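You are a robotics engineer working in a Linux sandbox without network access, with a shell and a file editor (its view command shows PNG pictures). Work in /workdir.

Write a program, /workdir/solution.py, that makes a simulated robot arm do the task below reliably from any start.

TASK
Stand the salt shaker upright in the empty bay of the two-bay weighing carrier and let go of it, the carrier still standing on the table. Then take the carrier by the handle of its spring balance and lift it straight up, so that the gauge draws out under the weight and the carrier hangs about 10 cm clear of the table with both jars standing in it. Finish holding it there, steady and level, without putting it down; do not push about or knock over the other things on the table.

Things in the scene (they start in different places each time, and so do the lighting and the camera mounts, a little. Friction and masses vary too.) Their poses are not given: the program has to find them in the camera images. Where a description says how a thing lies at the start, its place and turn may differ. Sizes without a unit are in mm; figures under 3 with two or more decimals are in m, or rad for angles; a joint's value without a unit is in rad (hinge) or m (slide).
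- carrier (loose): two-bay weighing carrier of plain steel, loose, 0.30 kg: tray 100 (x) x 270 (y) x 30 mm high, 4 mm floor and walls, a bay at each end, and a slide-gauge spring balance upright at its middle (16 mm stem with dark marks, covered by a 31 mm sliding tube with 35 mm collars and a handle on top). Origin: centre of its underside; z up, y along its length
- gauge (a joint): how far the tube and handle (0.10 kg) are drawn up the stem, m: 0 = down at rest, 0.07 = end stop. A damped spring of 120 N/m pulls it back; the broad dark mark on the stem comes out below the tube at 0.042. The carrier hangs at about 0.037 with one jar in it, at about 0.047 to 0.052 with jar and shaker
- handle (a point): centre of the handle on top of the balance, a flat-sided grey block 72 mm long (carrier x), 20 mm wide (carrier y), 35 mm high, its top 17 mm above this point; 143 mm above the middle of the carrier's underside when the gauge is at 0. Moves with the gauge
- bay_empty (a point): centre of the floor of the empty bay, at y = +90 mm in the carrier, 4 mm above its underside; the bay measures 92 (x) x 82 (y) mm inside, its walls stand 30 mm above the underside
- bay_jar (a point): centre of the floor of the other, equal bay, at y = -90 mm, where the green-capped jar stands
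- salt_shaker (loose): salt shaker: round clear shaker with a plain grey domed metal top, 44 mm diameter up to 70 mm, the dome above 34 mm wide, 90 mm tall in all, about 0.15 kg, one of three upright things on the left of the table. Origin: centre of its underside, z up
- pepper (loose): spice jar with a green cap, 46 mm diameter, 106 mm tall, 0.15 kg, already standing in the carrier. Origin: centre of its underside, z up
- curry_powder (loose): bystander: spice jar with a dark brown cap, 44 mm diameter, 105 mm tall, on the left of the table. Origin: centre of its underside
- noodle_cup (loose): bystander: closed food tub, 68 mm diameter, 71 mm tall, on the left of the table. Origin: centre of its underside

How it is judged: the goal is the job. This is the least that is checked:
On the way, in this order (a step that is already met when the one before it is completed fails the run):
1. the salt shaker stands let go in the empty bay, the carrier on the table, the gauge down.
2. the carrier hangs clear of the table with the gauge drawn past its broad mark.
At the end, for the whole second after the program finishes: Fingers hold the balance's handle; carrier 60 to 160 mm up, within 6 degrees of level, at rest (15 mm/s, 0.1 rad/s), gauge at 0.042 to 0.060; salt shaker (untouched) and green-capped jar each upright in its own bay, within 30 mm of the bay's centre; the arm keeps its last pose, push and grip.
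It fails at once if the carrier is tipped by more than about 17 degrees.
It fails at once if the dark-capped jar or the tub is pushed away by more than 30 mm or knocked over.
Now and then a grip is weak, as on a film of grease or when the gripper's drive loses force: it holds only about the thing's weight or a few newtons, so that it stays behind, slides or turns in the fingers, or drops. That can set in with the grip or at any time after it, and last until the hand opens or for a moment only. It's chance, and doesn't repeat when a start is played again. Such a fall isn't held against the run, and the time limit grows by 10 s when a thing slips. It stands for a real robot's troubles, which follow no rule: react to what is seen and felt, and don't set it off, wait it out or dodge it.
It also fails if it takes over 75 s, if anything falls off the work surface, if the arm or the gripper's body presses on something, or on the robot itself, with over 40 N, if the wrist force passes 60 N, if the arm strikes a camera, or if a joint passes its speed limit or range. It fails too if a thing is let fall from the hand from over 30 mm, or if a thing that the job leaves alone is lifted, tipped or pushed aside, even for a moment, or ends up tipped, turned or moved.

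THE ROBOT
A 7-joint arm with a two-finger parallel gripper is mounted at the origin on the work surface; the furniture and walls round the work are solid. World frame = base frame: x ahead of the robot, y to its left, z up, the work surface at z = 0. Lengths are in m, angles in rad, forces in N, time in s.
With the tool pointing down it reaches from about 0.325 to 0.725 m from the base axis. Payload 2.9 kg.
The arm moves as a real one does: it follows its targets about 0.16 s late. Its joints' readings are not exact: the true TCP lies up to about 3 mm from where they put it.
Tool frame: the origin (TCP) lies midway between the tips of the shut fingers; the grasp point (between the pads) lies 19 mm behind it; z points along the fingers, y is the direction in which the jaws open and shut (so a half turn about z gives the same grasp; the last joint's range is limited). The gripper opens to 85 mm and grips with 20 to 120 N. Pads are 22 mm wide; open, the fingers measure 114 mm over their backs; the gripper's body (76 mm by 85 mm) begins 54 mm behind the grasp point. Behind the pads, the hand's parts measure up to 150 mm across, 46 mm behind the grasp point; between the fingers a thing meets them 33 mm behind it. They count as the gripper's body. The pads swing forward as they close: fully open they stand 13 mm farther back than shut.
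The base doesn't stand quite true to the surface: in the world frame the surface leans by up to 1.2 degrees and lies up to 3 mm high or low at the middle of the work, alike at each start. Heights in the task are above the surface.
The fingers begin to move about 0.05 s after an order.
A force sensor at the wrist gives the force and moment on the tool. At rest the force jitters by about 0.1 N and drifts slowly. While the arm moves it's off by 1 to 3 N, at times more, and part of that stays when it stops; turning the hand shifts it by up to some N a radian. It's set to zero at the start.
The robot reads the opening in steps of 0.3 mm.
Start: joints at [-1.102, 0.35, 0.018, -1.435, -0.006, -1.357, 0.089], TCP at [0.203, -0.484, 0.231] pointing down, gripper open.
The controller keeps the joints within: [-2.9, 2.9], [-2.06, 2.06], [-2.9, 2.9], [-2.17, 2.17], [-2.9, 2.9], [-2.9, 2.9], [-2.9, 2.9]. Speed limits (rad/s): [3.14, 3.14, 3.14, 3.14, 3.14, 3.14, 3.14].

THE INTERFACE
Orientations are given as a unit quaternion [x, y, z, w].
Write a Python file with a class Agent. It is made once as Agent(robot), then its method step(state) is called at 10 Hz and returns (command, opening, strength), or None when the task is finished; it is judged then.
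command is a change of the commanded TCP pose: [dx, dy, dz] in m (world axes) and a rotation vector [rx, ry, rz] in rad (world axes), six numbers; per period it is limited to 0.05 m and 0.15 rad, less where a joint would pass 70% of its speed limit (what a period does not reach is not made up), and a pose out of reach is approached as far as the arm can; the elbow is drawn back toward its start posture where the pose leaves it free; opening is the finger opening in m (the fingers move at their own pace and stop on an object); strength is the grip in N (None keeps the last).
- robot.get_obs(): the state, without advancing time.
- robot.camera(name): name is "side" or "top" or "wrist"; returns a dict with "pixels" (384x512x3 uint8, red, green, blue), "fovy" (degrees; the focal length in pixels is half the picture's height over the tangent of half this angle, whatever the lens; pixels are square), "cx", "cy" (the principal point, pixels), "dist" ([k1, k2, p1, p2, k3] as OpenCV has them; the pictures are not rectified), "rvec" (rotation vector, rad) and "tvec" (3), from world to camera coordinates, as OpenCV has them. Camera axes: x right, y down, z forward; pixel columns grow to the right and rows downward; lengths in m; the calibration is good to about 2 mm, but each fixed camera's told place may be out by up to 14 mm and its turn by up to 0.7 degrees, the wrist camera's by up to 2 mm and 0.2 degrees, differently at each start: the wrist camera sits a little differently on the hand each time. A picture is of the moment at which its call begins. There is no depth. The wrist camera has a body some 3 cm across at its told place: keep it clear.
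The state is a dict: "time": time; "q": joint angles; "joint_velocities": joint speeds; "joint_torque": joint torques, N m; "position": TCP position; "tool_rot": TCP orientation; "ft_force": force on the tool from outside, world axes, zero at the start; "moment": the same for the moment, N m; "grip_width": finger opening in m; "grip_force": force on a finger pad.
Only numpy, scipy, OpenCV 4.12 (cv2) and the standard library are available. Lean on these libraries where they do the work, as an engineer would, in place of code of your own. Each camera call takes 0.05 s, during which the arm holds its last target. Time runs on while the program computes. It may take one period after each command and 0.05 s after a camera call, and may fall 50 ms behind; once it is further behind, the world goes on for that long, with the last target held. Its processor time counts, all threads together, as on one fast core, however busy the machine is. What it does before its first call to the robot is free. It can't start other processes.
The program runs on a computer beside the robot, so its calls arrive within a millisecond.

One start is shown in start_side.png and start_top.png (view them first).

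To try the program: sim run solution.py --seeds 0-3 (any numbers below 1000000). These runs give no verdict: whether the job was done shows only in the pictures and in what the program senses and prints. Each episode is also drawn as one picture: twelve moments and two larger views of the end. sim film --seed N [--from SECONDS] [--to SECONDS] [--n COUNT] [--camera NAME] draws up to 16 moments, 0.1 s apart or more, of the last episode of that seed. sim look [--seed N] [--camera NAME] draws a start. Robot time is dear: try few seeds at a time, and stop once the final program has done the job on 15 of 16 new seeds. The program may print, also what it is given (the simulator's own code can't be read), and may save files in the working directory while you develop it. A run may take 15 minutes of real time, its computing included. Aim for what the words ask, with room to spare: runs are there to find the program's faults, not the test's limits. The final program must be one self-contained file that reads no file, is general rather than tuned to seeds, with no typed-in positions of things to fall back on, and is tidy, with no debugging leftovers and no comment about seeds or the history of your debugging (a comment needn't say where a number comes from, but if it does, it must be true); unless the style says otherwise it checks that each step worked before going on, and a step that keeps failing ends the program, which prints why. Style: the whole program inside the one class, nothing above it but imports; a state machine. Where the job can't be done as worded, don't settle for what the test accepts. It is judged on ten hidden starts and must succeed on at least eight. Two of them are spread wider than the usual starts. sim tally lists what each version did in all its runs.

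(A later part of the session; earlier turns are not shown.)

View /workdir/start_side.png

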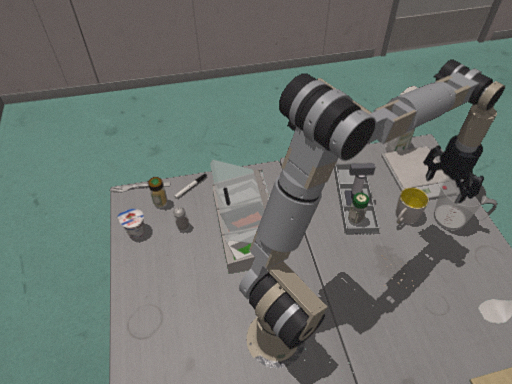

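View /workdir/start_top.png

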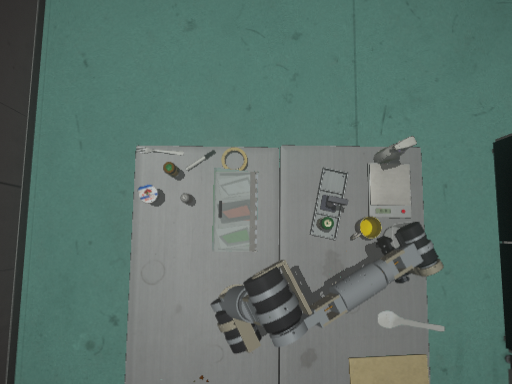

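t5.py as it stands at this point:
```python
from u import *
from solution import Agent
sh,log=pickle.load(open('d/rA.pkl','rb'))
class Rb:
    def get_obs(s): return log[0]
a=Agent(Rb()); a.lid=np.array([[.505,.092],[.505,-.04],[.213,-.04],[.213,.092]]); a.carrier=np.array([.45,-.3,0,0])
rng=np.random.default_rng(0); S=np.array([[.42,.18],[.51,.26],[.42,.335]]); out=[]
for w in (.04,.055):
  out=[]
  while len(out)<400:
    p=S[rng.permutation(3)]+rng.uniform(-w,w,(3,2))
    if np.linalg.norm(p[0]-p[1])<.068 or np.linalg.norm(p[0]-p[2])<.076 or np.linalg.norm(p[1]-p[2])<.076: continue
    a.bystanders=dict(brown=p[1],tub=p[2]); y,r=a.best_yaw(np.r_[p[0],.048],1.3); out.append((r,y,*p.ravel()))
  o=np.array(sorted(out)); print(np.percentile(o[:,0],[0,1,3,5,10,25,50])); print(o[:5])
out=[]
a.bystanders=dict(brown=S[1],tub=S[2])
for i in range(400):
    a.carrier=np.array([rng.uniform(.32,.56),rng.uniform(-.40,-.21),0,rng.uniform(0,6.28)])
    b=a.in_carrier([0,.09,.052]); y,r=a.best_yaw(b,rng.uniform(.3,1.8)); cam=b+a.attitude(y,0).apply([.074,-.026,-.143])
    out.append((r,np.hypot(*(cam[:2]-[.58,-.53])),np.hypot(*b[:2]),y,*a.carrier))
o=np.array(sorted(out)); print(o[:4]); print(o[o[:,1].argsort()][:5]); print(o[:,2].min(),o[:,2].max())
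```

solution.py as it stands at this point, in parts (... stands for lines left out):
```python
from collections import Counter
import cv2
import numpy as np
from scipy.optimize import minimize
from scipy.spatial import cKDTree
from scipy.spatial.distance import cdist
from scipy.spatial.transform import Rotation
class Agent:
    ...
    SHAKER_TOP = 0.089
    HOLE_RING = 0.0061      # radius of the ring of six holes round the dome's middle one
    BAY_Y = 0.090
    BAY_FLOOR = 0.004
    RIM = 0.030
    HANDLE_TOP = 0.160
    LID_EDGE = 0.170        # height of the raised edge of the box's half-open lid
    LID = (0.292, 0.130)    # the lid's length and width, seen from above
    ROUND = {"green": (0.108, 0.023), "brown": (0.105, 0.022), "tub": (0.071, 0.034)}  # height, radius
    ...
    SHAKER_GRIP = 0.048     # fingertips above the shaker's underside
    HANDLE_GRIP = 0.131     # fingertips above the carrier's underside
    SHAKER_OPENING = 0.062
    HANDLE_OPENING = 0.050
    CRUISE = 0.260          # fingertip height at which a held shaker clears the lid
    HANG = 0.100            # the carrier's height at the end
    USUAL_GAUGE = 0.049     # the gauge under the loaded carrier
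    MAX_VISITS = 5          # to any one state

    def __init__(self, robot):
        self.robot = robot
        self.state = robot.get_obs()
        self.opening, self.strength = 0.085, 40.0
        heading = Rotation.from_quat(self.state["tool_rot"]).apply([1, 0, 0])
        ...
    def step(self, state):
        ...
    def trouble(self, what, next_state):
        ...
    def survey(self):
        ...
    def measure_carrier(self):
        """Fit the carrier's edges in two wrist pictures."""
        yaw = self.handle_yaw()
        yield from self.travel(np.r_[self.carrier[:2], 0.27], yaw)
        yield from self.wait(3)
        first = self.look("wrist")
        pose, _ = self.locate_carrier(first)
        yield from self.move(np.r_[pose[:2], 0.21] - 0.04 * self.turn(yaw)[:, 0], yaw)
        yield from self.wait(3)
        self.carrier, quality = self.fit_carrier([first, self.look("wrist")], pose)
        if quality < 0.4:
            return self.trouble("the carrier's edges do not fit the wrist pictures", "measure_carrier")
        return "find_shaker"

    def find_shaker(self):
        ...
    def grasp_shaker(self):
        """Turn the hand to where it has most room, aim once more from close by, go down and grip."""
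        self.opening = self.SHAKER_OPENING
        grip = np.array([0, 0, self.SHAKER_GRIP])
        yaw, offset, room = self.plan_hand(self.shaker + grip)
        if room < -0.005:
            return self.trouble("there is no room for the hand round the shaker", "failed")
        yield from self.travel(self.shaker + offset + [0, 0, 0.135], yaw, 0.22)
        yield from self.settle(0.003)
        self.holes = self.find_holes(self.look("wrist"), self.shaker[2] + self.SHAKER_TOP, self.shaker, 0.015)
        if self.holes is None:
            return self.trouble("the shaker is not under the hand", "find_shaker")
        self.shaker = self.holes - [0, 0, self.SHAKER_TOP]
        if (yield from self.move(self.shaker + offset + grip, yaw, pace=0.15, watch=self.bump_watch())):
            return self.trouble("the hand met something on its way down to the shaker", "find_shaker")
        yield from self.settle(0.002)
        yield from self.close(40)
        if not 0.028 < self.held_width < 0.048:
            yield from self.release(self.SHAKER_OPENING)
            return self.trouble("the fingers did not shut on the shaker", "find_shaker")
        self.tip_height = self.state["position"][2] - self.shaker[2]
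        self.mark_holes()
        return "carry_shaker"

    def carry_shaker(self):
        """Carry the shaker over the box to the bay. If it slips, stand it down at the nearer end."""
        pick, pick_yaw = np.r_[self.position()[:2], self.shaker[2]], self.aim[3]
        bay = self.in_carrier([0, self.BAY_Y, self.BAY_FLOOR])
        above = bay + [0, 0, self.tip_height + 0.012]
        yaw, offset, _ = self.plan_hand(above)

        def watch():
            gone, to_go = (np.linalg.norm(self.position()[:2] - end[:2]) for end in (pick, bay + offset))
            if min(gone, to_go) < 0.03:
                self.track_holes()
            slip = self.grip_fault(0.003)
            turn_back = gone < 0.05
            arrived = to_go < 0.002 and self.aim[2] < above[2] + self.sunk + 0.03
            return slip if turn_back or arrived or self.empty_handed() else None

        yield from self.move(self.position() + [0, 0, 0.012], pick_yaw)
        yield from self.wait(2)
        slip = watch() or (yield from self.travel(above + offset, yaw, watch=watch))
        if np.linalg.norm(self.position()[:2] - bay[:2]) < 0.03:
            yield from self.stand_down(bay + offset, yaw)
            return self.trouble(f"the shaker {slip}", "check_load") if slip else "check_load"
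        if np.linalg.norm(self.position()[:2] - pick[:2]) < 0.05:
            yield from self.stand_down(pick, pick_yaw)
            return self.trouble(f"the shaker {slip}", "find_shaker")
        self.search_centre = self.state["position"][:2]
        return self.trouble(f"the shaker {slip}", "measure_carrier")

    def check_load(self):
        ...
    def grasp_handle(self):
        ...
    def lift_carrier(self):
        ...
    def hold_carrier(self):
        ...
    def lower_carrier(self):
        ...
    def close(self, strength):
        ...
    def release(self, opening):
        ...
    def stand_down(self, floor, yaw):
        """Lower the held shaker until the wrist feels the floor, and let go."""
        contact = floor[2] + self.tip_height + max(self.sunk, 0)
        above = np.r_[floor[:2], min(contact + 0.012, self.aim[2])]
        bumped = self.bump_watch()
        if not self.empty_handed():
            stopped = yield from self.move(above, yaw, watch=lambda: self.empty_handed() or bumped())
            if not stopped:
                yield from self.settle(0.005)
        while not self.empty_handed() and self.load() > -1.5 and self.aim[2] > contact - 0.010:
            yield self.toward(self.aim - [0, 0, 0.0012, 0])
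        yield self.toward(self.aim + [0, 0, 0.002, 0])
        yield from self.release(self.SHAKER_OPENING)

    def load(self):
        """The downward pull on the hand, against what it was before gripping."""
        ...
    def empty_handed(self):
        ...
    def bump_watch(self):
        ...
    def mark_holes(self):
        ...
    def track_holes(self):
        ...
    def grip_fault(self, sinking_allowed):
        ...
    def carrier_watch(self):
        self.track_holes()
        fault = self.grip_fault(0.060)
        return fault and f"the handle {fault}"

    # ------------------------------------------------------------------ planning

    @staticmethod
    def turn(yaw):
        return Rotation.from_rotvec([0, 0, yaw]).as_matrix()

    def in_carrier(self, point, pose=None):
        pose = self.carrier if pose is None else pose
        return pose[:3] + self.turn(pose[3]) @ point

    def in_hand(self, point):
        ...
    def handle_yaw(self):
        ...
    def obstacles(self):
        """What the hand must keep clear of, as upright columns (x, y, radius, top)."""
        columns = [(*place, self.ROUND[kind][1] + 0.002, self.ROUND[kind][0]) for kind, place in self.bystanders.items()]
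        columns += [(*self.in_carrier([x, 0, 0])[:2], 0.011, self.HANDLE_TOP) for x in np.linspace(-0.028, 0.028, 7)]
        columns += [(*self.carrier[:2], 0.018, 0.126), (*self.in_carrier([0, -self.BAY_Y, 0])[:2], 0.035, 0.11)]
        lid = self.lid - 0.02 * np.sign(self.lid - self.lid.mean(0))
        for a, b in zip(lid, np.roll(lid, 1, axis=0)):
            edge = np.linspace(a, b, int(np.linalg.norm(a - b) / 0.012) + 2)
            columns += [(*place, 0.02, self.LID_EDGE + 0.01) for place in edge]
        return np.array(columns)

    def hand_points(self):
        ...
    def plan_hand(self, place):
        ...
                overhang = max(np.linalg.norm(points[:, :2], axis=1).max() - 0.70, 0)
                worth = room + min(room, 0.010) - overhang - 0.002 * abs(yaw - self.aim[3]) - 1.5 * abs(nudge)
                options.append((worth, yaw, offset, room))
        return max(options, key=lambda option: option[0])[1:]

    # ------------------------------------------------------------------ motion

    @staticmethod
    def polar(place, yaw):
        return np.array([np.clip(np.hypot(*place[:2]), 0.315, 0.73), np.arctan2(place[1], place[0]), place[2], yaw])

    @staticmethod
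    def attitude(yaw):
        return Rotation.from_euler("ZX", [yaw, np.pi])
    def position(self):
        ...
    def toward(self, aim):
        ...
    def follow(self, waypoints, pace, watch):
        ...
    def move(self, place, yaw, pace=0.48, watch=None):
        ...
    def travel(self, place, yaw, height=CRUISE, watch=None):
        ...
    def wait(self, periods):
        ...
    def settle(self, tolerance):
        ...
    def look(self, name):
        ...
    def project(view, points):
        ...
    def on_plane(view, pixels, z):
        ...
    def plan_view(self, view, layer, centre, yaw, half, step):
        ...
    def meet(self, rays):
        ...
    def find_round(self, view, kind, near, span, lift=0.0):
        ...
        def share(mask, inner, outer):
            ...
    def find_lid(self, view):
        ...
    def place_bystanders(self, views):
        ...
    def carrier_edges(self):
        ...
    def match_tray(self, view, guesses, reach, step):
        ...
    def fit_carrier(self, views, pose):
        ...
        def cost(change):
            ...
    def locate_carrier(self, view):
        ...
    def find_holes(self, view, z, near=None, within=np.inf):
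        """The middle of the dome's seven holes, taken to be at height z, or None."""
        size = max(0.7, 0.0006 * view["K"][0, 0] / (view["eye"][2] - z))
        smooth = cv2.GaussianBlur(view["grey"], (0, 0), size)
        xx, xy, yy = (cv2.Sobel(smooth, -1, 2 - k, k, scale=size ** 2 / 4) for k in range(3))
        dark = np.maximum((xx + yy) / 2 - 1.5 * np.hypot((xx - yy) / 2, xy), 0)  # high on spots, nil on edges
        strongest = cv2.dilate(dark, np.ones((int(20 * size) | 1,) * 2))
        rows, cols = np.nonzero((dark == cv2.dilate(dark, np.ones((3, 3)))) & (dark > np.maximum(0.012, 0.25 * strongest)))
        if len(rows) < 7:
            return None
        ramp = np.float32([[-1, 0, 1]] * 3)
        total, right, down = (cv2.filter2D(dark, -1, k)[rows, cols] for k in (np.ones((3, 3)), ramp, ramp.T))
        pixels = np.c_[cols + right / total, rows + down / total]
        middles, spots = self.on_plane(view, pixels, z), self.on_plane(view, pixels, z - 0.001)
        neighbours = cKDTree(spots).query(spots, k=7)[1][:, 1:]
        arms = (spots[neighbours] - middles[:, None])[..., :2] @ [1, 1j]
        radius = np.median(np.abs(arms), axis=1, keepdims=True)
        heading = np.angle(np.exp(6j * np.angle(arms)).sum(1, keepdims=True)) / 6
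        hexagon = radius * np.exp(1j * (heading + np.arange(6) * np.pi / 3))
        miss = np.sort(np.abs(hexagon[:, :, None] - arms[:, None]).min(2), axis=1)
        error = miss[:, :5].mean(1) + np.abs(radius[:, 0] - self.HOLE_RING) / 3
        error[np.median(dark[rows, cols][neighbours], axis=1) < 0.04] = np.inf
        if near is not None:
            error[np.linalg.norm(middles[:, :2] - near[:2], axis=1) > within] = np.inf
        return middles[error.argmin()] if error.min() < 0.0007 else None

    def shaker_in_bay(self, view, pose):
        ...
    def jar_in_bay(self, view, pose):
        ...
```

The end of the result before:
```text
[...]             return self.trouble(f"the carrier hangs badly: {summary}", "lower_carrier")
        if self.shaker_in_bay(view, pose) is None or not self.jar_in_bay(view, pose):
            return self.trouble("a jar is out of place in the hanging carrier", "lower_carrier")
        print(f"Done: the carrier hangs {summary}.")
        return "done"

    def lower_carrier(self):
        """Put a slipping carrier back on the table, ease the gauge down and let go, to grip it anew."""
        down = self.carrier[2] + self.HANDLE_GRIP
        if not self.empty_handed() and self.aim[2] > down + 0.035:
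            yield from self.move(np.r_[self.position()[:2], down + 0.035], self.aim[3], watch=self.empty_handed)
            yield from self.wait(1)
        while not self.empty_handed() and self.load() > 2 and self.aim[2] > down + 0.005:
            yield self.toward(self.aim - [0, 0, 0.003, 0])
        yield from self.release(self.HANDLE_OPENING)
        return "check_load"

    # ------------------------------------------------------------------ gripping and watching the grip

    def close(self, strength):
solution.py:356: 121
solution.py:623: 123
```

```bash
cd /workdir; python3 - <<'E'
s=open('solution.py').read()
def rep(a,b):
    global s
    assert a in s,a
    s=s.replace(a,b)
def between(a,b,new):
    global s
    i=s.index(a); j=s.index(b,i); s=s[:i]+new+s[j:]
between("        bumped = self.bump_watch()\n","        yield from self.release(self.SHAKER_OPENING)\n\n    def load",'''        bumped = self.bump_watch()

        def stop():
            return self.empty_handed() or bumped()

        if not (stop() or (yield from self.move(above, yaw, watch=stop))):
            yield from self.settle(0.005)
            hanging = self.load()
            while not stop() and self.load() > hanging - 2 and self.aim[2] > contact - 0.010:
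                yield self.toward(self.aim - [0, 0, 0.0012, 0])
        yield self.toward(self.aim + [0, 0, 0.002, 0])
''')
rep('''"measure_carrier")
        return "find_shaker"''','''"measure_carrier")
        if np.hypot(*self.in_carrier([0, self.BAY_Y, 0])[:2]) > self.REACH[1] + 0.018:
            return self.trouble("the empty bay is out of reach", "failed")
        return "find_shaker"''')
rep("np.clip(np.hypot(*place[:2]), 0.315, 0.73)","np.clip(np.hypot(*place[:2]), *self.REACH)")
rep("    @staticmethod\n    def polar(place, yaw):","    def polar(self, place, yaw):")
rep("    MAX_VISITS = 5 ","    REACH = (0.315, 0.735)\n    MAX_VISITS = 5 ")
rep("""        columns = [(*place, self.ROUND[kind][1] + 0.002, self.ROUND[kind][0]) for kind, place in self.bystanders.items()]""","""        columns = [(*xy, self.ROUND[kind][1] + 0.002, self.ROUND[kind][0]) for kind, xy in self.bystanders.items()]""")
rep("""        rows, cols = np.nonzero((dark == cv2.dilate(dark, np.ones((3, 3)))) & (dark > np.maximum(0.012, 0.25 * strongest)))""","""        peaks = dark == cv2.dilate(dark, np.ones((3, 3)))
        rows, cols = np.nonzero(peaks & (dark > np.maximum(0.012, 0.25 * strongest)))""")
open('solution.py','w').write(s)
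E
sed -i 's/y,r=a.best_yaw(np.r_\[p\[0\],.048\],1.3)/a.aim[3]=1.3; y,off,r=a.plan_hand(np.r_[p[0],.048])/; s/y,r=a.best_yaw(b,rng.uniform(.3,1.8))/a.aim[3]=rng.uniform(.3,1.8); y,off,r=a.plan_hand(b)/' t5.py; time python3 t5.py
source mk.sh
mk injD "ph=='carry_shaker'" 0.003
mk injE "ph=='carry_shaker' and st['position'][1]<-0.1 and st['position'][2]<0.10" 0.0007
mk injF "ph=='lift_carrier' and st['position'][2]>0.15" 0.0008
sim run injD.py --seeds 2 & sim run injE.py --seeds 206 &  sim run injF.py --seeds 151; wait
```

```text
[0.0084 0.0091 0.0173 0.0196 0.0228 0.025  0.025 ]
[[0.0084 1.5268 0.4453 0.1402 0.4486 0.2977 0.5284 0.2341]
 [0.0085 1.5348 0.4326 0.14   0.3834 0.3368 0.4859 0.2378]
 [0.0086 1.5256 0.4475 0.1403 0.5233 0.2814 0.4061 0.3635]
 [0.0089 1.5346 0.4341 0.1404 0.5309 0.2701 0.4558 0.3694]
 [0.0091 1.5352 0.4335 0.1405 0.3946 0.3287 0.5003 0.2295]]
[0.0002 0.0022 0.0066 0.0089 0.0169 0.025  0.025 ]
[[0.0002 1.5697 0.469  0.1251 0.4655 0.229  0.4371 0.3352]
 [0.0013 1.5717 0.4696 0.1263 0.4029 0.3282 0.4992 0.2081]
 [0.0013 1.5531 0.3676 0.1265 0.4925 0.2461 0.3698 0.3179]
 [0.0022 1.5737 0.4698 0.1273 0.5313 0.2502 0.4115 0.3853]
 [0.0022 1.5402 0.3891 0.1283 0.4034 0.3656 0.4639 0.2915]]
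seed 151: ran (39.81 s, 0.61 s of it while the program computed)
  peaks (forces smoothed over 0.04 s; joint_speed as a share of its limit): {'wrist_N': 10.31, 'joint_speed': 0.42}
  printed:
      INJECT 29.6 [ 0.5089 -0.318   0.1572]
    29.7 s: the handle is held with too little force; next: lower_carrier
    Done: the carrier hangs 101 mm up, gauge 0.046, 1.2 degrees off plumb, 6.9 N.
    saved 44648
seed 151 drawn, picture: /workdir/pics/film_22_151.png
1 run
seed 2: ran (41.83 s, 0.42 s of it while the program computed)
  peaks (forces smoothed over 0.04 s; joint_speed as a share of its limit): {'wrist_N': 11.68, 'joint_speed': 0.41}
  printed:
      INJECT 12.9 [0.4257 0.1493 0.0488]
    15.0 s: the shaker has slid in the fingers; next: find_shaker
    Done: the carrier hangs 106 mm up, gauge 0.049, 0.4 degrees off plumb, 7.1 N.
    saved 81429
seed 2 drawn, picture: /workdir/pics/film_23_2.png
1 run
seed 206: ran (31.77 s, 0.42 s of it while the program computed)
  peaks (forces smoothed over 0.04 s; joint_speed as a share of its limit): {'wrist_N': 7.66, 'joint_speed': 0.45}
  printed:
      INJECT 19.6 [ 0.4287 -0.4148  0.0831]
    20.8 s: the shaker is held with too little force; next: check_load
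    Done: the carrier hangs 99 mm up, gauge 0.050, 0.2 degrees off plumb, 6.9 N.
    saved 54620
seed 206 drawn, picture: /workdir/pics/film_24_206.png
1 run
Traceback (most recent call last):
  File "/workdir/t5.py", line 19, in <module>
    b=a.in_carrier([0,.09,.052]); a.aim[3]=rng.uniform(.3,1.8); y,off,r=a.plan_hand(b); cam=b+a.attitude(y,0).apply([.074,-.026,-.143])
                                                                                              ~~~~~~~~~~^^^^^
TypeError: Agent.attitude() takes 1 positional argument but 2 were given

real	0m7.366s
user	0m7.816s
sys	0m0.100s
```

View /workdir/pics/film_23_2.png

```bash
cd /workdir; sed -i 's/a.attitude(y,0)/a.attitude(y)/' t5.py; python3 t5.py | tail -11; python3 t3.py 99532 2>&1 | tail -3; sed -n '262,$p' solution.py
```

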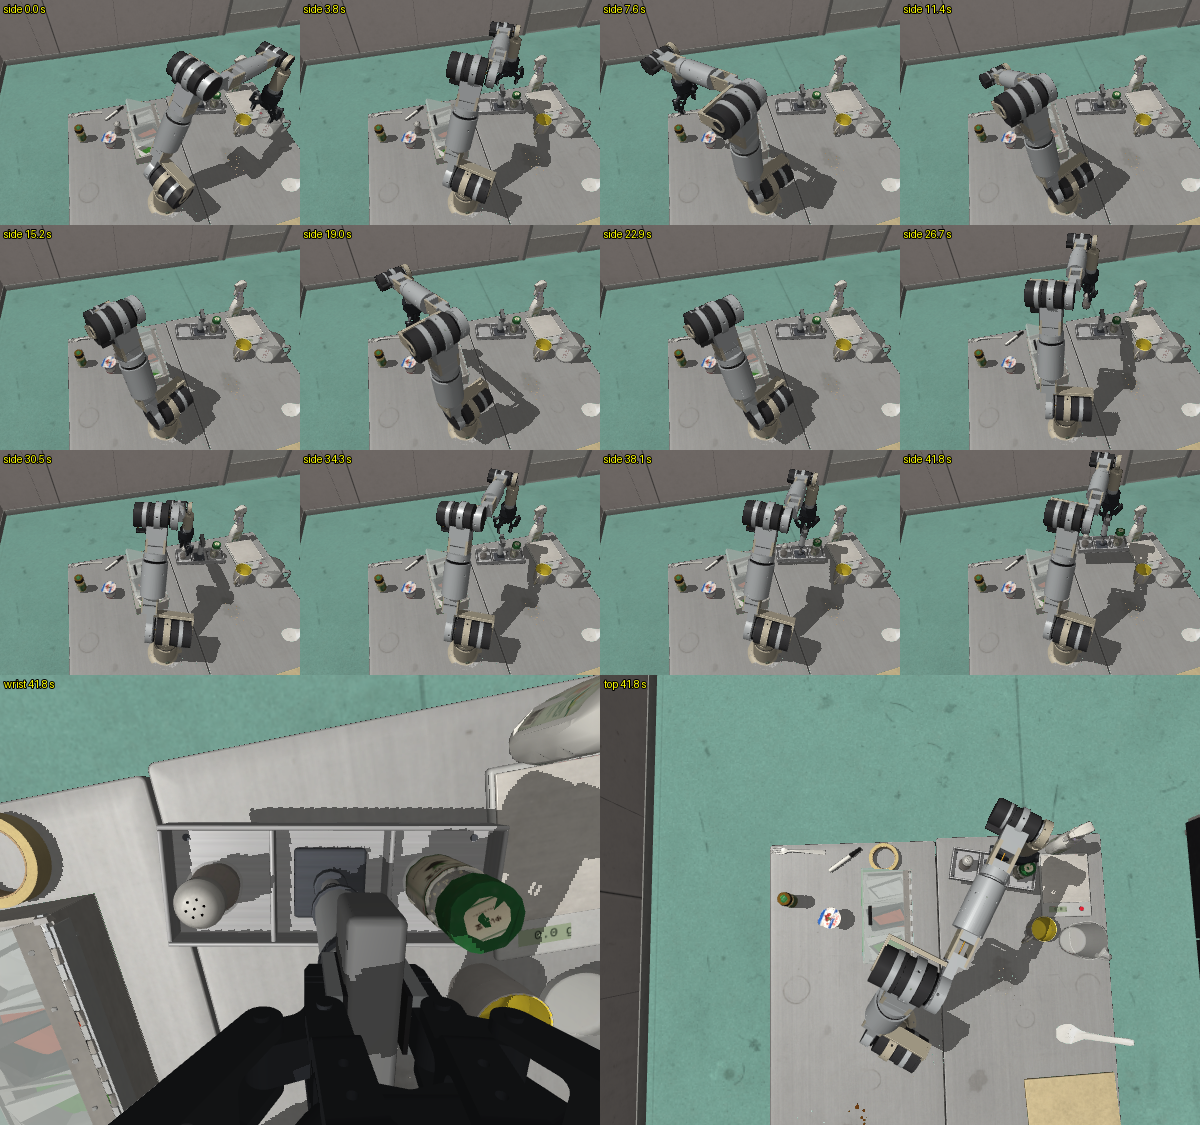

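```text
 [0.0022 1.5402 0.3891 0.1283 0.4034 0.3656 0.4639 0.2915]]
[[ 0.0131  0.2019  0.6591  1.7668  0.5328 -0.3861  0.      2.4583]
 [ 0.0139  0.2333  0.6888  1.9833  0.5023 -0.3316  0.      4.4085]
 [ 0.0147  0.198   0.6828  1.8809  0.4622 -0.3746  0.      4.2705]
 [ 0.0151  0.2506  0.6506  1.9568  0.464  -0.3169  0.      4.2962]]
[[ 0.0233  0.0876  0.7545 -3.1187  0.547  -0.3788  0.      4.2559]
 [ 0.025   0.1115  0.6126 -0.4851  0.3578 -0.3816  0.      3.7821]
 [ 0.025   0.1118  0.601  -1.4188  0.4573 -0.3067  0.      3.0775]
 [ 0.025   0.1147  0.6048 -1.5861  0.4437 -0.3068  0.      3.293 ]
 [ 0.025   0.1193  0.5942 -0.6936  0.3817 -0.3379  0.      3.6067]]
0.3137956104658447 0.7545964132961702
    print(i,c['phase'],None if s is None else (Rt.T@(s-st['position'])*1e3).round(1),a.err.round(2))
                                                                                     ^^^^^
AttributeError: 'Agent' object has no attribute 'err'

    def close(self, strength):
        self.unloaded = self.state["ft_force"][2]
        self.opening, self.strength = 0.0, strength
        yield from self.wait(2)
        for _ in range(15):
            self.held_width = self.state["grip_width"]
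            yield from self.wait(1)
            if abs(self.held_width - self.state["grip_width"]) < 0.0004:
                break

    def release(self, opening):
        self.opening = opening
        for _ in range(15):
            yield from self.wait(1)
            if self.state["grip_width"] > opening - 0.003:
                break

    def stand_down(self, floor, yaw):
        """Lower the held shaker until the wrist feels the floor, and let go."""
        contact = floor[2] + self.tip_height + max(self.sunk, 0)
        above = np.r_[floor[:2], min(contact + 0.012, self.aim[2])]
        bumped = self.bump_watch()

        def stop():
            return self.empty_handed() or bumped()

        if not (stop() or (yield from self.move(above, yaw, watch=stop))):
            yield from self.settle(0.005)
            hanging = self.load()
            while not stop() and self.load() > hanging - 2 and self.aim[2] > contact - 0.010:
                yield self.toward(self.aim - [0, 0, 0.0012, 0])
        yield self.toward(self.aim + [0, 0, 0.002, 0])
        yield from self.release(self.SHAKER_OPENING)

    def load(self):
        """The downward pull on the hand, against what it was before gripping."""
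        return self.unloaded - self.state["ft_force"][2]

    def empty_handed(self):
        return self.state["grip_width"] < self.held_width - 0.008

    def bump_watch(self):
        free = self.state["ft_force"].copy()
        return lambda: np.linalg.norm(self.state["ft_force"] - free) > 8

    def mark_holes(self):
        """Note where the shaker's holes lie in the hand's frame, now that it has gripped."""
        seen = self.find_holes(self.look("wrist"), self.holes[2], self.holes, 0.01)
        self.mark = self.in_hand(self.holes if seen is None else seen)
        self.sunk = 0.0

    def track_holes(self):
        """Update how far the holes have sunk, along the fingers, since they were marked."""
        view = self.look("wrist")
        hand = Rotation.from_quat(self.state["tool_rot"])
        expected = self.state["position"] + hand.apply(self.mark + [0, 0, self.sunk])
        seen = self.find_holes(view, expected[2], expected, 0.02)
        if seen is not None:
            eye = self.in_hand(view["eye"])
            ray = self.in_hand(seen) - eye
            self.sunk = np.linalg.lstsq(np.c_[[0, 0, 1], -ray], eye - self.mark, rcond=None)[0][0]

    def grip_fault(self, sinking_allowed):
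        """What is wrong with the held thing, or None."""
        if self.empty_handed():
            return "has left the fingers"
        if abs(self.state["grip_width"] - self.held_width) > 0.003:
            return "has shifted between the fingers"
        if self.state["grip_force"] < 0.4 * self.strength:
            return "is held with too little force"
        if abs(self.sunk) > sinking_allowed:
            return "has slid in the fingers"
        return None

    def carrier_watch(self):
        self.track_holes()
        fault = self.grip_fault(0.060)
        return fault and f"the handle {fault}"

    # ------------------------------------------------------------------ planning

    @staticmethod
    def turn(yaw):
        return Rotation.from_rotvec([0, 0, yaw]).as_matrix()

    def in_carrier(self, point, pose=None):
        pose = self.carrier if pose is None else pose
        return pose[:3] + self.turn(pose[3]) @ point

    def in_hand(self, point):
        return Rotation.from_quat(self.state["tool_rot"]).inv().apply(point - self.state["position"])

    def handle_yaw(self):
        """Of the two ways to grip the handle, the one nearer the middle of the last joint's range."""
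        bearing = np.arctan2(self.carrier[1], self.carrier[0])
        return bearing + (self.carrier[3] - bearing + np.pi / 2) % np.pi - np.pi / 2

    def obstacles(self):
        """What the hand must keep clear of, as upright columns (x, y, radius, top)."""
        columns = [(*xy, self.ROUND[kind][1] + 0.002, self.ROUND[kind][0]) for kind, xy in self.bystanders.items()]
        columns += [(*self.in_carrier([x, 0, 0])[:2], 0.011, self.HANDLE_TOP) for x in np.linspace(-0.028, 0.028, 7)]
        columns += [(*self.carrier[:2], 0.018, 0.126), (*self.in_carrier([0, -self.BAY_Y, 0])[:2], 0.035, 0.11)]
        lid = self.lid - 0.02 * np.sign(self.lid - self.lid.mean(0))
        for a, b in zip(lid, np.roll(lid, 1, axis=0)):
            edge = np.linspace(a, b, int(np.linalg.norm(a - b) / 0.012) + 2)
            columns += [(*place, 0.02, self.LID_EDGE + 0.01) for place in edge]
        return np.array(columns)

    def hand_points(self):
        """Points on the outside of the hand, opened for the shaker, and of its camera, in the tool frame."""
        finger, knuckle = self.SHAKER_OPENING / 2 + 0.015, 0.069
        sections = [(0.011, finger, 0), (0.014, finger, 0.03), (0.018, (finger + knuckle) / 2, 0.042),
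                    (0.02, knuckle, 0.055), (0.02, knuckle, 0.085), (0.038, 0.043, 0.073), (0.038, 0.043, 0.15)]
        points = [(i * x, j * y, -back) for x, y, back in sections for i in (-1, 0, 1) for j in (-1, -0.5, 0, 0.5, 1)
                  if abs(j) == 1 or (abs(i) == 1 and back > 0.05)]
        points += [(0.074 + 0.017 * i, -0.026 + 0.017 * j, -0.126) for i in (-1, 0, 1) for j in (-1, 0, 1)]
        return np.array(points)

    def plan_hand(self, place):
        """The yaw, and the small offset along the pads, that leave the hand most room at a place; and that room."""
        columns, hand = self.obstacles(), self.hand_points()
        columns = columns[np.linalg.norm(columns[:, :2] - place[:2], axis=1) < 0.2]
        options = []
        for yaw in np.arctan2(place[1], place[0]) + np.radians(range(-145, 146, 5)):
            for nudge in (0, -0.005, 0.005):
                offset = nudge * self.turn(yaw)[:, 0]
                points = place + offset + self.attitude(yaw).apply(hand)
                beside = cdist(points[:, :2], columns[:, :2]) - columns[:, 2]
                above = points[:, 2:] - columns[:, 3]
                room = np.min(np.where(above > 0, np.hypot(np.maximum(beside, 0), above), beside), initial=0.025)
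                # Tall clutter stands beyond the arm's reach, so the camera should not stick out there.
                overhang = max(np.linalg.norm(points[:, :2], axis=1).max() - 0.70, 0)
                worth = room + min(room, 0.010) - overhang - 0.002 * abs(yaw - self.aim[3]) - 1.5 * abs(nudge)
                options.append((worth, yaw, offset, room))
        return max(options, key=lambda option: option[0])[1:]

    # ------------------------------------------------------------------ motion

    def polar(self, place, yaw):
        return np.array([np.clip(np.hypot(*place[:2]), *self.REACH), np.arctan2(place[1], place[0]), place[2], yaw])

    @staticmethod
    def attitude(yaw):
        return Rotation.from_euler("ZX", [yaw, np.pi])

    def position(self):
        reach, bearing, height = self.aim[:3]
        return np.array([reach * np.cos(bearing), reach * np.sin(bearing), height])

    def toward(self, aim):
        """The command that takes the hand from its present aim to a new one."""
        place, attitude = self.position(), self.attitude(self.aim[3])
        self.aim = aim
        return np.r_[self.position() - place, (self.attitude(aim[3]) * attitude.inv()).as_rotvec()]

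    def follow(self, waypoints, pace, watch):
        """Minimum-jerk legs that overlap a little. Stops early with whatever `watch` reports."""
        changes = np.diff([self.aim, *waypoints], axis=0)
        changes = changes[np.abs(changes).max(1) > 1e-4]
        if not len(changes):
            return None
        reach = max(self.aim[0], waypoints[-1][0])
        lengths = np.linalg.norm(changes[:, :3] * [1, reach, 1], axis=1)
        turns = np.maximum(np.abs(changes[:, 3]), 0.75 * np.abs(changes[:, 3] - changes[:, 1]))  # hand, last joint
        spans = np.max([1.875 * lengths / pace, 1.875 * turns / 1.35, 0.4 + 1.6 * np.sqrt(lengths)], axis=0)
        starts = np.r_[0, np.cumsum(spans[:-1] - 0.3)]
        origin = self.aim
        for time in np.arange(0.1, starts[-1] + spans[-1] + 0.1, 0.1):
            u = np.clip((time - starts) / spans, 0, 1)
            yield self.toward(origin + (u ** 3 * (10 - 15 * u + 6 * u ** 2)) @ changes)
            report = watch and watch()
            if report:
                return report
        return None

    def move(self, place, yaw, pace=0.48, watch=None):
        return (yield from self.follow([self.polar(place, yaw)], pace, watch))

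    def travel(self, place, yaw, height=CRUISE, watch=None):
        """Up, across at no less than a safe height, and down."""
        goal = self.polar(place, yaw)
        up, over = self.aim.copy(), goal.copy()
        up[2], over[2] = max(up[2], height), max(over[2], height)
        return (yield from self.follow([up, over, goal], 0.48, watch))

    def wait(self, periods):
        for _ in range(periods):
            yield np.zeros(6)

    def settle(self, tolerance):
        """Let the arm catch up, and trim away what is left between its pose and the aim."""
        yield from self.wait(4)
        for _ in range(3):
            error = self.position() - self.state["position"]
            twist = (self.attitude(self.aim[3]) * Rotation.from_quat(self.state["tool_rot"]).inv()).as_rotvec()
            if np.linalg.norm(error) < tolerance and np.linalg.norm(twist) < 0.01:
                return
            yield 0.6 * np.r_[error, twist]
            yield from self.wait(3)

    # ------------------------------------------------------------------ camera geometry

    def look(self, name):
        shot = self.robot.camera(name)
        pixels = np.float32(shot["pixels"])
        focal = len(pixels) / 2 / np.tan(np.radians(shot["fovy"]) / 2)
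        rot = Rotation.from_rotvec(np.ravel(shot["rvec"])).as_matrix()
        return dict(shot, rot=rot, eye=-rot.T @ np.ravel(shot["tvec"]),
                    K=np.array([[focal, 0, shot["cx"]], [0, focal, shot["cy"]], [0, 0, 1]]),
                    colour=pixels + 3, grey=np.log(cv2.cvtColor(pixels, cv2.COLOR_RGB2GRAY) + 15))

    @staticmethod
    def project(view, points):
        return cv2.projectPoints(points, view["rvec"], view["tvec"], view["K"], view["dist"])[0][:, 0]

    @staticmethod
    def on_plane(view, pixels, z):
        flat = cv2.undistortPoints(np.float64(pixels).reshape(-1, 1, 2), view["K"], view["dist"])[:, 0]
        rays = np.c_[flat, np.ones(len(flat))] @ view["rot"]
        return view["eye"] + rays * (z - view["eye"][2]) / rays[:, 2:]

    def plan_view(self, view, layer, centre, yaw, half, step):
        """A layer of a picture, resampled on the level plane through `centre`: columns along `yaw`."""
        nx, ny = np.round(np.divide(half, step)).astype(int)
        axes = self.turn(yaw)[:, :2] * step
        to_camera = view["rot"] @ np.c_[axes, centre - axes @ [nx, ny] - view["eye"]]
        maps = cv2.initUndistortRectifyMap(view["K"], view["dist"], np.linalg.inv(to_camera), np.eye(3),
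                                           (2 * nx + 1, 2 * ny + 1), cv2.CV_32FC1)
        return cv2.remap(view[layer], *maps, cv2.INTER_LINEAR, borderMode=cv2.BORDER_REPLICATE)

    def meet(self, rays):
        """Where lines of sight to the shaker's top cross, drawn gently toward its expected height."""
        rows, values = [[0, 0, 0.2]], [0.2 * (self.carrier[2] + self.SHAKER_TOP)]
        for eye, point in rays:
            along = (point - eye) / np.linalg.norm(point - eye)
            across = np.eye(3) - np.outer(along, along)
            rows, values = np.vstack([rows, across]), np.r_[values, across @ eye]
        return np.linalg.lstsq(rows, values, rcond=None)[0]

    # ------------------------------------------------------------------ finding things

    def find_round(self, view, kind, near, span, lift=0.0):
        """Place and score of the best match to a jar's cap or the tub's lid, by its colours."""
        height, radius = self.ROUND[kind]
        step = 0.002
        centre = np.r_[near[:2], height + lift]
        r, g, b = cv2.split(self.plan_view(view, "colour", centre, 0, (span, span), step))
        n = int(radius / step) + 4
        rho = np.hypot(*np.mgrid[-n:n + 1, -n:n + 1]) * step

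        def share(mask, inner, outer):
            ring = np.float32((rho >= inner) & (rho <= outer))
            return np.abs(cv2.filter2D(np.float32(mask), -1, ring / ring.sum(), borderType=cv2.BORDER_CONSTANT))

        green = (g > 1.3 * r) & (g > 1.2 * b)
        if kind == "green":
            score = share(green, 0.015, radius) * share((r > 0.95 * b) & ~green, 0, 0.012) ** 0.5
        elif kind == "brown":
            score = share((r > 1.12 * g) & (g > 1.25 * b), 0.014, radius) * share(green, 0, 0.009) ** 0.5
        else:
            red = (r > 1.3 * g) & (g < 1.3 * b)
            printed = red | (b > 1.3 * r) | (g > 1.25 * np.median(g))
            score = share(printed, 0, radius) - share(printed, radius + step, np.inf) / 2
            score *= np.minimum(share(b > 1.6 * r, 0, radius) / 0.04, 1) * np.minimum(share(red, 0, radius) / 0.03, 1)
        _, best, _, at = cv2.minMaxLoc(cv2.GaussianBlur(score, (0, 0), 1))
        return centre[:2] + (np.array(at) - len(score) // 2) * step, best

    def find_lid(self, view):
        """Corners of the box's lid: the rectangle of its size that is tinted most against its surroundings."""
        r, g, _ = cv2.split(view["colour"])
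        tint = np.log(g / r)
        tint = np.abs(cv2.GaussianBlur(tint, (3, 3), 0.6) - np.median(tint[np.abs(tint) < 0.1]))
        tint = np.minimum(tint, 0.04) * (tint < 0.25)  # the floor is tinted far more
        corners = np.array([(1, 1), (1, -1), (-1, -1), (-1, 1)])
        tray = np.array([self.in_carrier([*corner, self.RIM]) for corner in corners * (0.06, 0.145)])
        view = dict(view, tint=cv2.fillConvexPoly(tint, np.int32(self.project(view, tray)), 0))
        step, half = 0.004, np.array(self.LID) / 2
        size = np.round(half / step).astype(int) * 2 + 1
        centre = np.r_[(self.carrier[:2] + self.search_centre) / 2, self.LID_EDGE]
        found = []
        for yaw in np.radians(range(-90, 90, 3)):
            flat = self.plan_view(view, "tint", centre, yaw, half + 0.2, step)
            score = cv2.blur(flat, size) - cv2.blur(flat, size + 12) * 0.7
            score = score[size[1] // 2:-(size[1] // 2), size[0] // 2:-(size[0] // 2)]
            _, best, _, at = cv2.minMaxLoc(score)
            found.append((best, yaw, *((np.array(at) - np.array(score.shape[::-1]) // 2) * step)))
        _, yaw, *shift = max(found)
        return centre[:2] + (shift + half * corners) @ self.turn(yaw)[:2, :2].T

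    def place_bystanders(self, views):
        """Correct the overhead camera's places for the bystanders, and the lid with them, from wrist pictures."""
        shifts = {}
        for kind, place in self.bystanders.items():
            seen, score = max((self.find_round(view, kind, place, 0.075) for view in views), key=lambda f: f[1])
            if score > 0.55:
                shifts[kind] = seen - place
        if shifts:
            common = np.mean(list(shifts.values()), axis=0)
            self.bystanders = {kind: place + shifts.get(kind, common) for kind, place in self.bystanders.items()}
            self.lid = self.lid + common

    def carrier_edges(self):
        """Points along the carrier's rim and handle top in its own frame, and the direction across each edge."""
        lines = [((x, -0.133), (x, 0.133), self.RIM) for x in (-0.050, -0.046, 0.046, 0.050)]
        lines += [((-0.046, s * y), (0.046, s * y), self.RIM) for y in (0.045, 0.049, 0.131, 0.135) for s in (-1, 1)]
        lines += [((x, -0.008), (x, 0.008), self.HANDLE_TOP - 0.002) for x in (-0.036, 0.036)]
        lines += [((-0.033, y), (0.033, y), self.HANDLE_TOP - 0.002) for y in (-0.010, 0.010)]
        points, across = [], []
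        for a, b, z in lines:
            xy = np.linspace(a, b, int(np.hypot(*np.subtract(a, b)) / 0.004) + 1)
            points.append(np.c_[xy, np.full(len(xy), z)])
            across.append(np.tile([a[0] == b[0], a[1] == b[1], 0.0], (len(xy), 1)))
        return np.vstack(points), np.vstack(across)

    def match_tray(self, view, guesses, reach, step):
        """The carrier's pose, by sliding a stencil of its rim up to `reach` from each guessed pose."""
        points, across = self.carrier_edges()
        rim = points[:, 2] == self.RIM
        half = np.array([0.056, 0.14])
        n = np.round(half / step).astype(int)
        stencil = np.zeros((2 * n[1] + 1, 2 * n[0] + 1, 2), np.float32)
        cols, rows = (np.round(points[rim, :2] / step).astype(int) + n).T
        stencil[rows, cols] = across[rim, :2]
        found = []
        for x, y, z, yaw in guesses:
            flat = self.plan_view(view, "grey", np.array([x, y, z + self.RIM]), yaw, half + reach, step)
            slope = np.minimum(np.sqrt(np.abs(np.dstack([cv2.Sobel(flat, -1, 1, 0), cv2.Sobel(flat, -1, 0, 1)]))), 1)
            score = cv2.matchTemplate(slope - slope[..., ::-1] / 2, stencil, cv2.TM_CCORR)
            _, best, _, at = cv2.minMaxLoc(score)
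            shift = self.turn(yaw)[:2, :2] @ (np.array(at) - np.array(score.shape[::-1]) // 2) * step
            found.append((best, x + shift[0], y + shift[1], z, yaw))
        return np.array(max(found)[1:])

    def fit_carrier(self, views, pose):
        """The pose near `pose` with most contrast across the carrier's edges, and that contrast (0 to 1)."""
        points, across = self.carrier_edges()
        sides = np.vstack([points + 0.0008 * across, points - 0.0008 * across])
        unit = np.array([0.001, 0.001, 0.001, 0.008])

        def cost(change):
            x, y, z, yaw = pose + change * unit
            world = sides @ self.turn(yaw).T + [x, y, z]
            contrast = []
            for view in views:
                at = np.float32(self.project(view, world)).reshape(2, -1, 2)
                grey = cv2.remap(view["grey"], at, None, cv2.INTER_LINEAR, borderMode=cv2.BORDER_REPLICATE)
                contrast.append(np.tanh(np.abs(grey[0] - grey[1]) / 0.15))
            return -np.mean(contrast)

        simplexes = [np.vstack([np.zeros(4), 2 * np.eye(4)]) + [0, 0, dz, 0] for dz in (-4, 0, 4)]
        best = min((minimize(cost, s[0], method="Nelder-Mead", options=dict(initial_simplex=s, xatol=0.2, fatol=1e-3))
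                    for s in simplexes), key=lambda fit: fit.fun)
        return pose + best.x * unit, -best.fun

    def locate_carrier(self, view):
        guesses = self.carrier + np.outer(np.linspace(-0.2, 0.2, 21), [0, 0, 0, 1])
        return self.fit_carrier([view], self.match_tray(view, guesses, 0.045, 0.0015))

    def find_holes(self, view, z, near=None, within=np.inf):
        """The middle of the dome's seven holes, taken to be at height z, or None."""
        size = max(0.7, 0.0006 * view["K"][0, 0] / (view["eye"][2] - z))
        smooth = cv2.GaussianBlur(view["grey"], (0, 0), size)
        xx, xy, yy = (cv2.Sobel(smooth, -1, 2 - k, k, scale=size ** 2 / 4) for k in range(3))
        dark = np.maximum((xx + yy) / 2 - 1.5 * np.hypot((xx - yy) / 2, xy), 0)  # high on spots, nil on edges
        strongest = cv2.dilate(dark, np.ones((int(20 * size) | 1,) * 2))
        peaks = dark == cv2.dilate(dark, np.ones((3, 3)))
        rows, cols = np.nonzero(peaks & (dark > np.maximum(0.012, 0.25 * strongest)))
        if len(rows) < 7:
            return None
        ramp = np.float32([[-1, 0, 1]] * 3)
        total, right, down = (cv2.filter2D(dark, -1, k)[rows, cols] for k in (np.ones((3, 3)), ramp, ramp.T))
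        pixels = np.c_[cols + right / total, rows + down / total]
        middles, spots = self.on_plane(view, pixels, z), self.on_plane(view, pixels, z - 0.001)
        neighbours = cKDTree(spots).query(spots, k=7)[1][:, 1:]
        arms = (spots[neighbours] - middles[:, None])[..., :2] @ [1, 1j]
        radius = np.median(np.abs(arms), axis=1, keepdims=True)
        heading = np.angle(np.exp(6j * np.angle(arms)).sum(1, keepdims=True)) / 6
        hexagon = radius * np.exp(1j * (heading + np.arange(6) * np.pi / 3))
        miss = np.sort(np.abs(hexagon[:, :, None] - arms[:, None]).min(2), axis=1)
        error = miss[:, :5].mean(1) + np.abs(radius[:, 0] - self.HOLE_RING) / 3
        error[np.median(dark[rows, cols][neighbours], axis=1) < 0.04] = np.inf
        if near is not None:
            error[np.linalg.norm(middles[:, :2] - near[:2], axis=1) > within] = np.inf
        return middles[error.argmin()] if error.min() < 0.0007 else None

    def shaker_in_bay(self, view, pose):
        top = self.in_carrier([0, self.BAY_Y, self.BAY_FLOOR + self.SHAKER_TOP], pose)
        return self.find_holes(view, top[2], top, 0.028)

    def jar_in_bay(self, view, pose):
        bay = self.in_carrier([0, -self.BAY_Y, 0], pose)
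        cap, score = self.find_round(view, "green", bay, 0.05, pose[2])
        return score > 0.25 and np.linalg.norm(cap - bay[:2]) < 0.03
```

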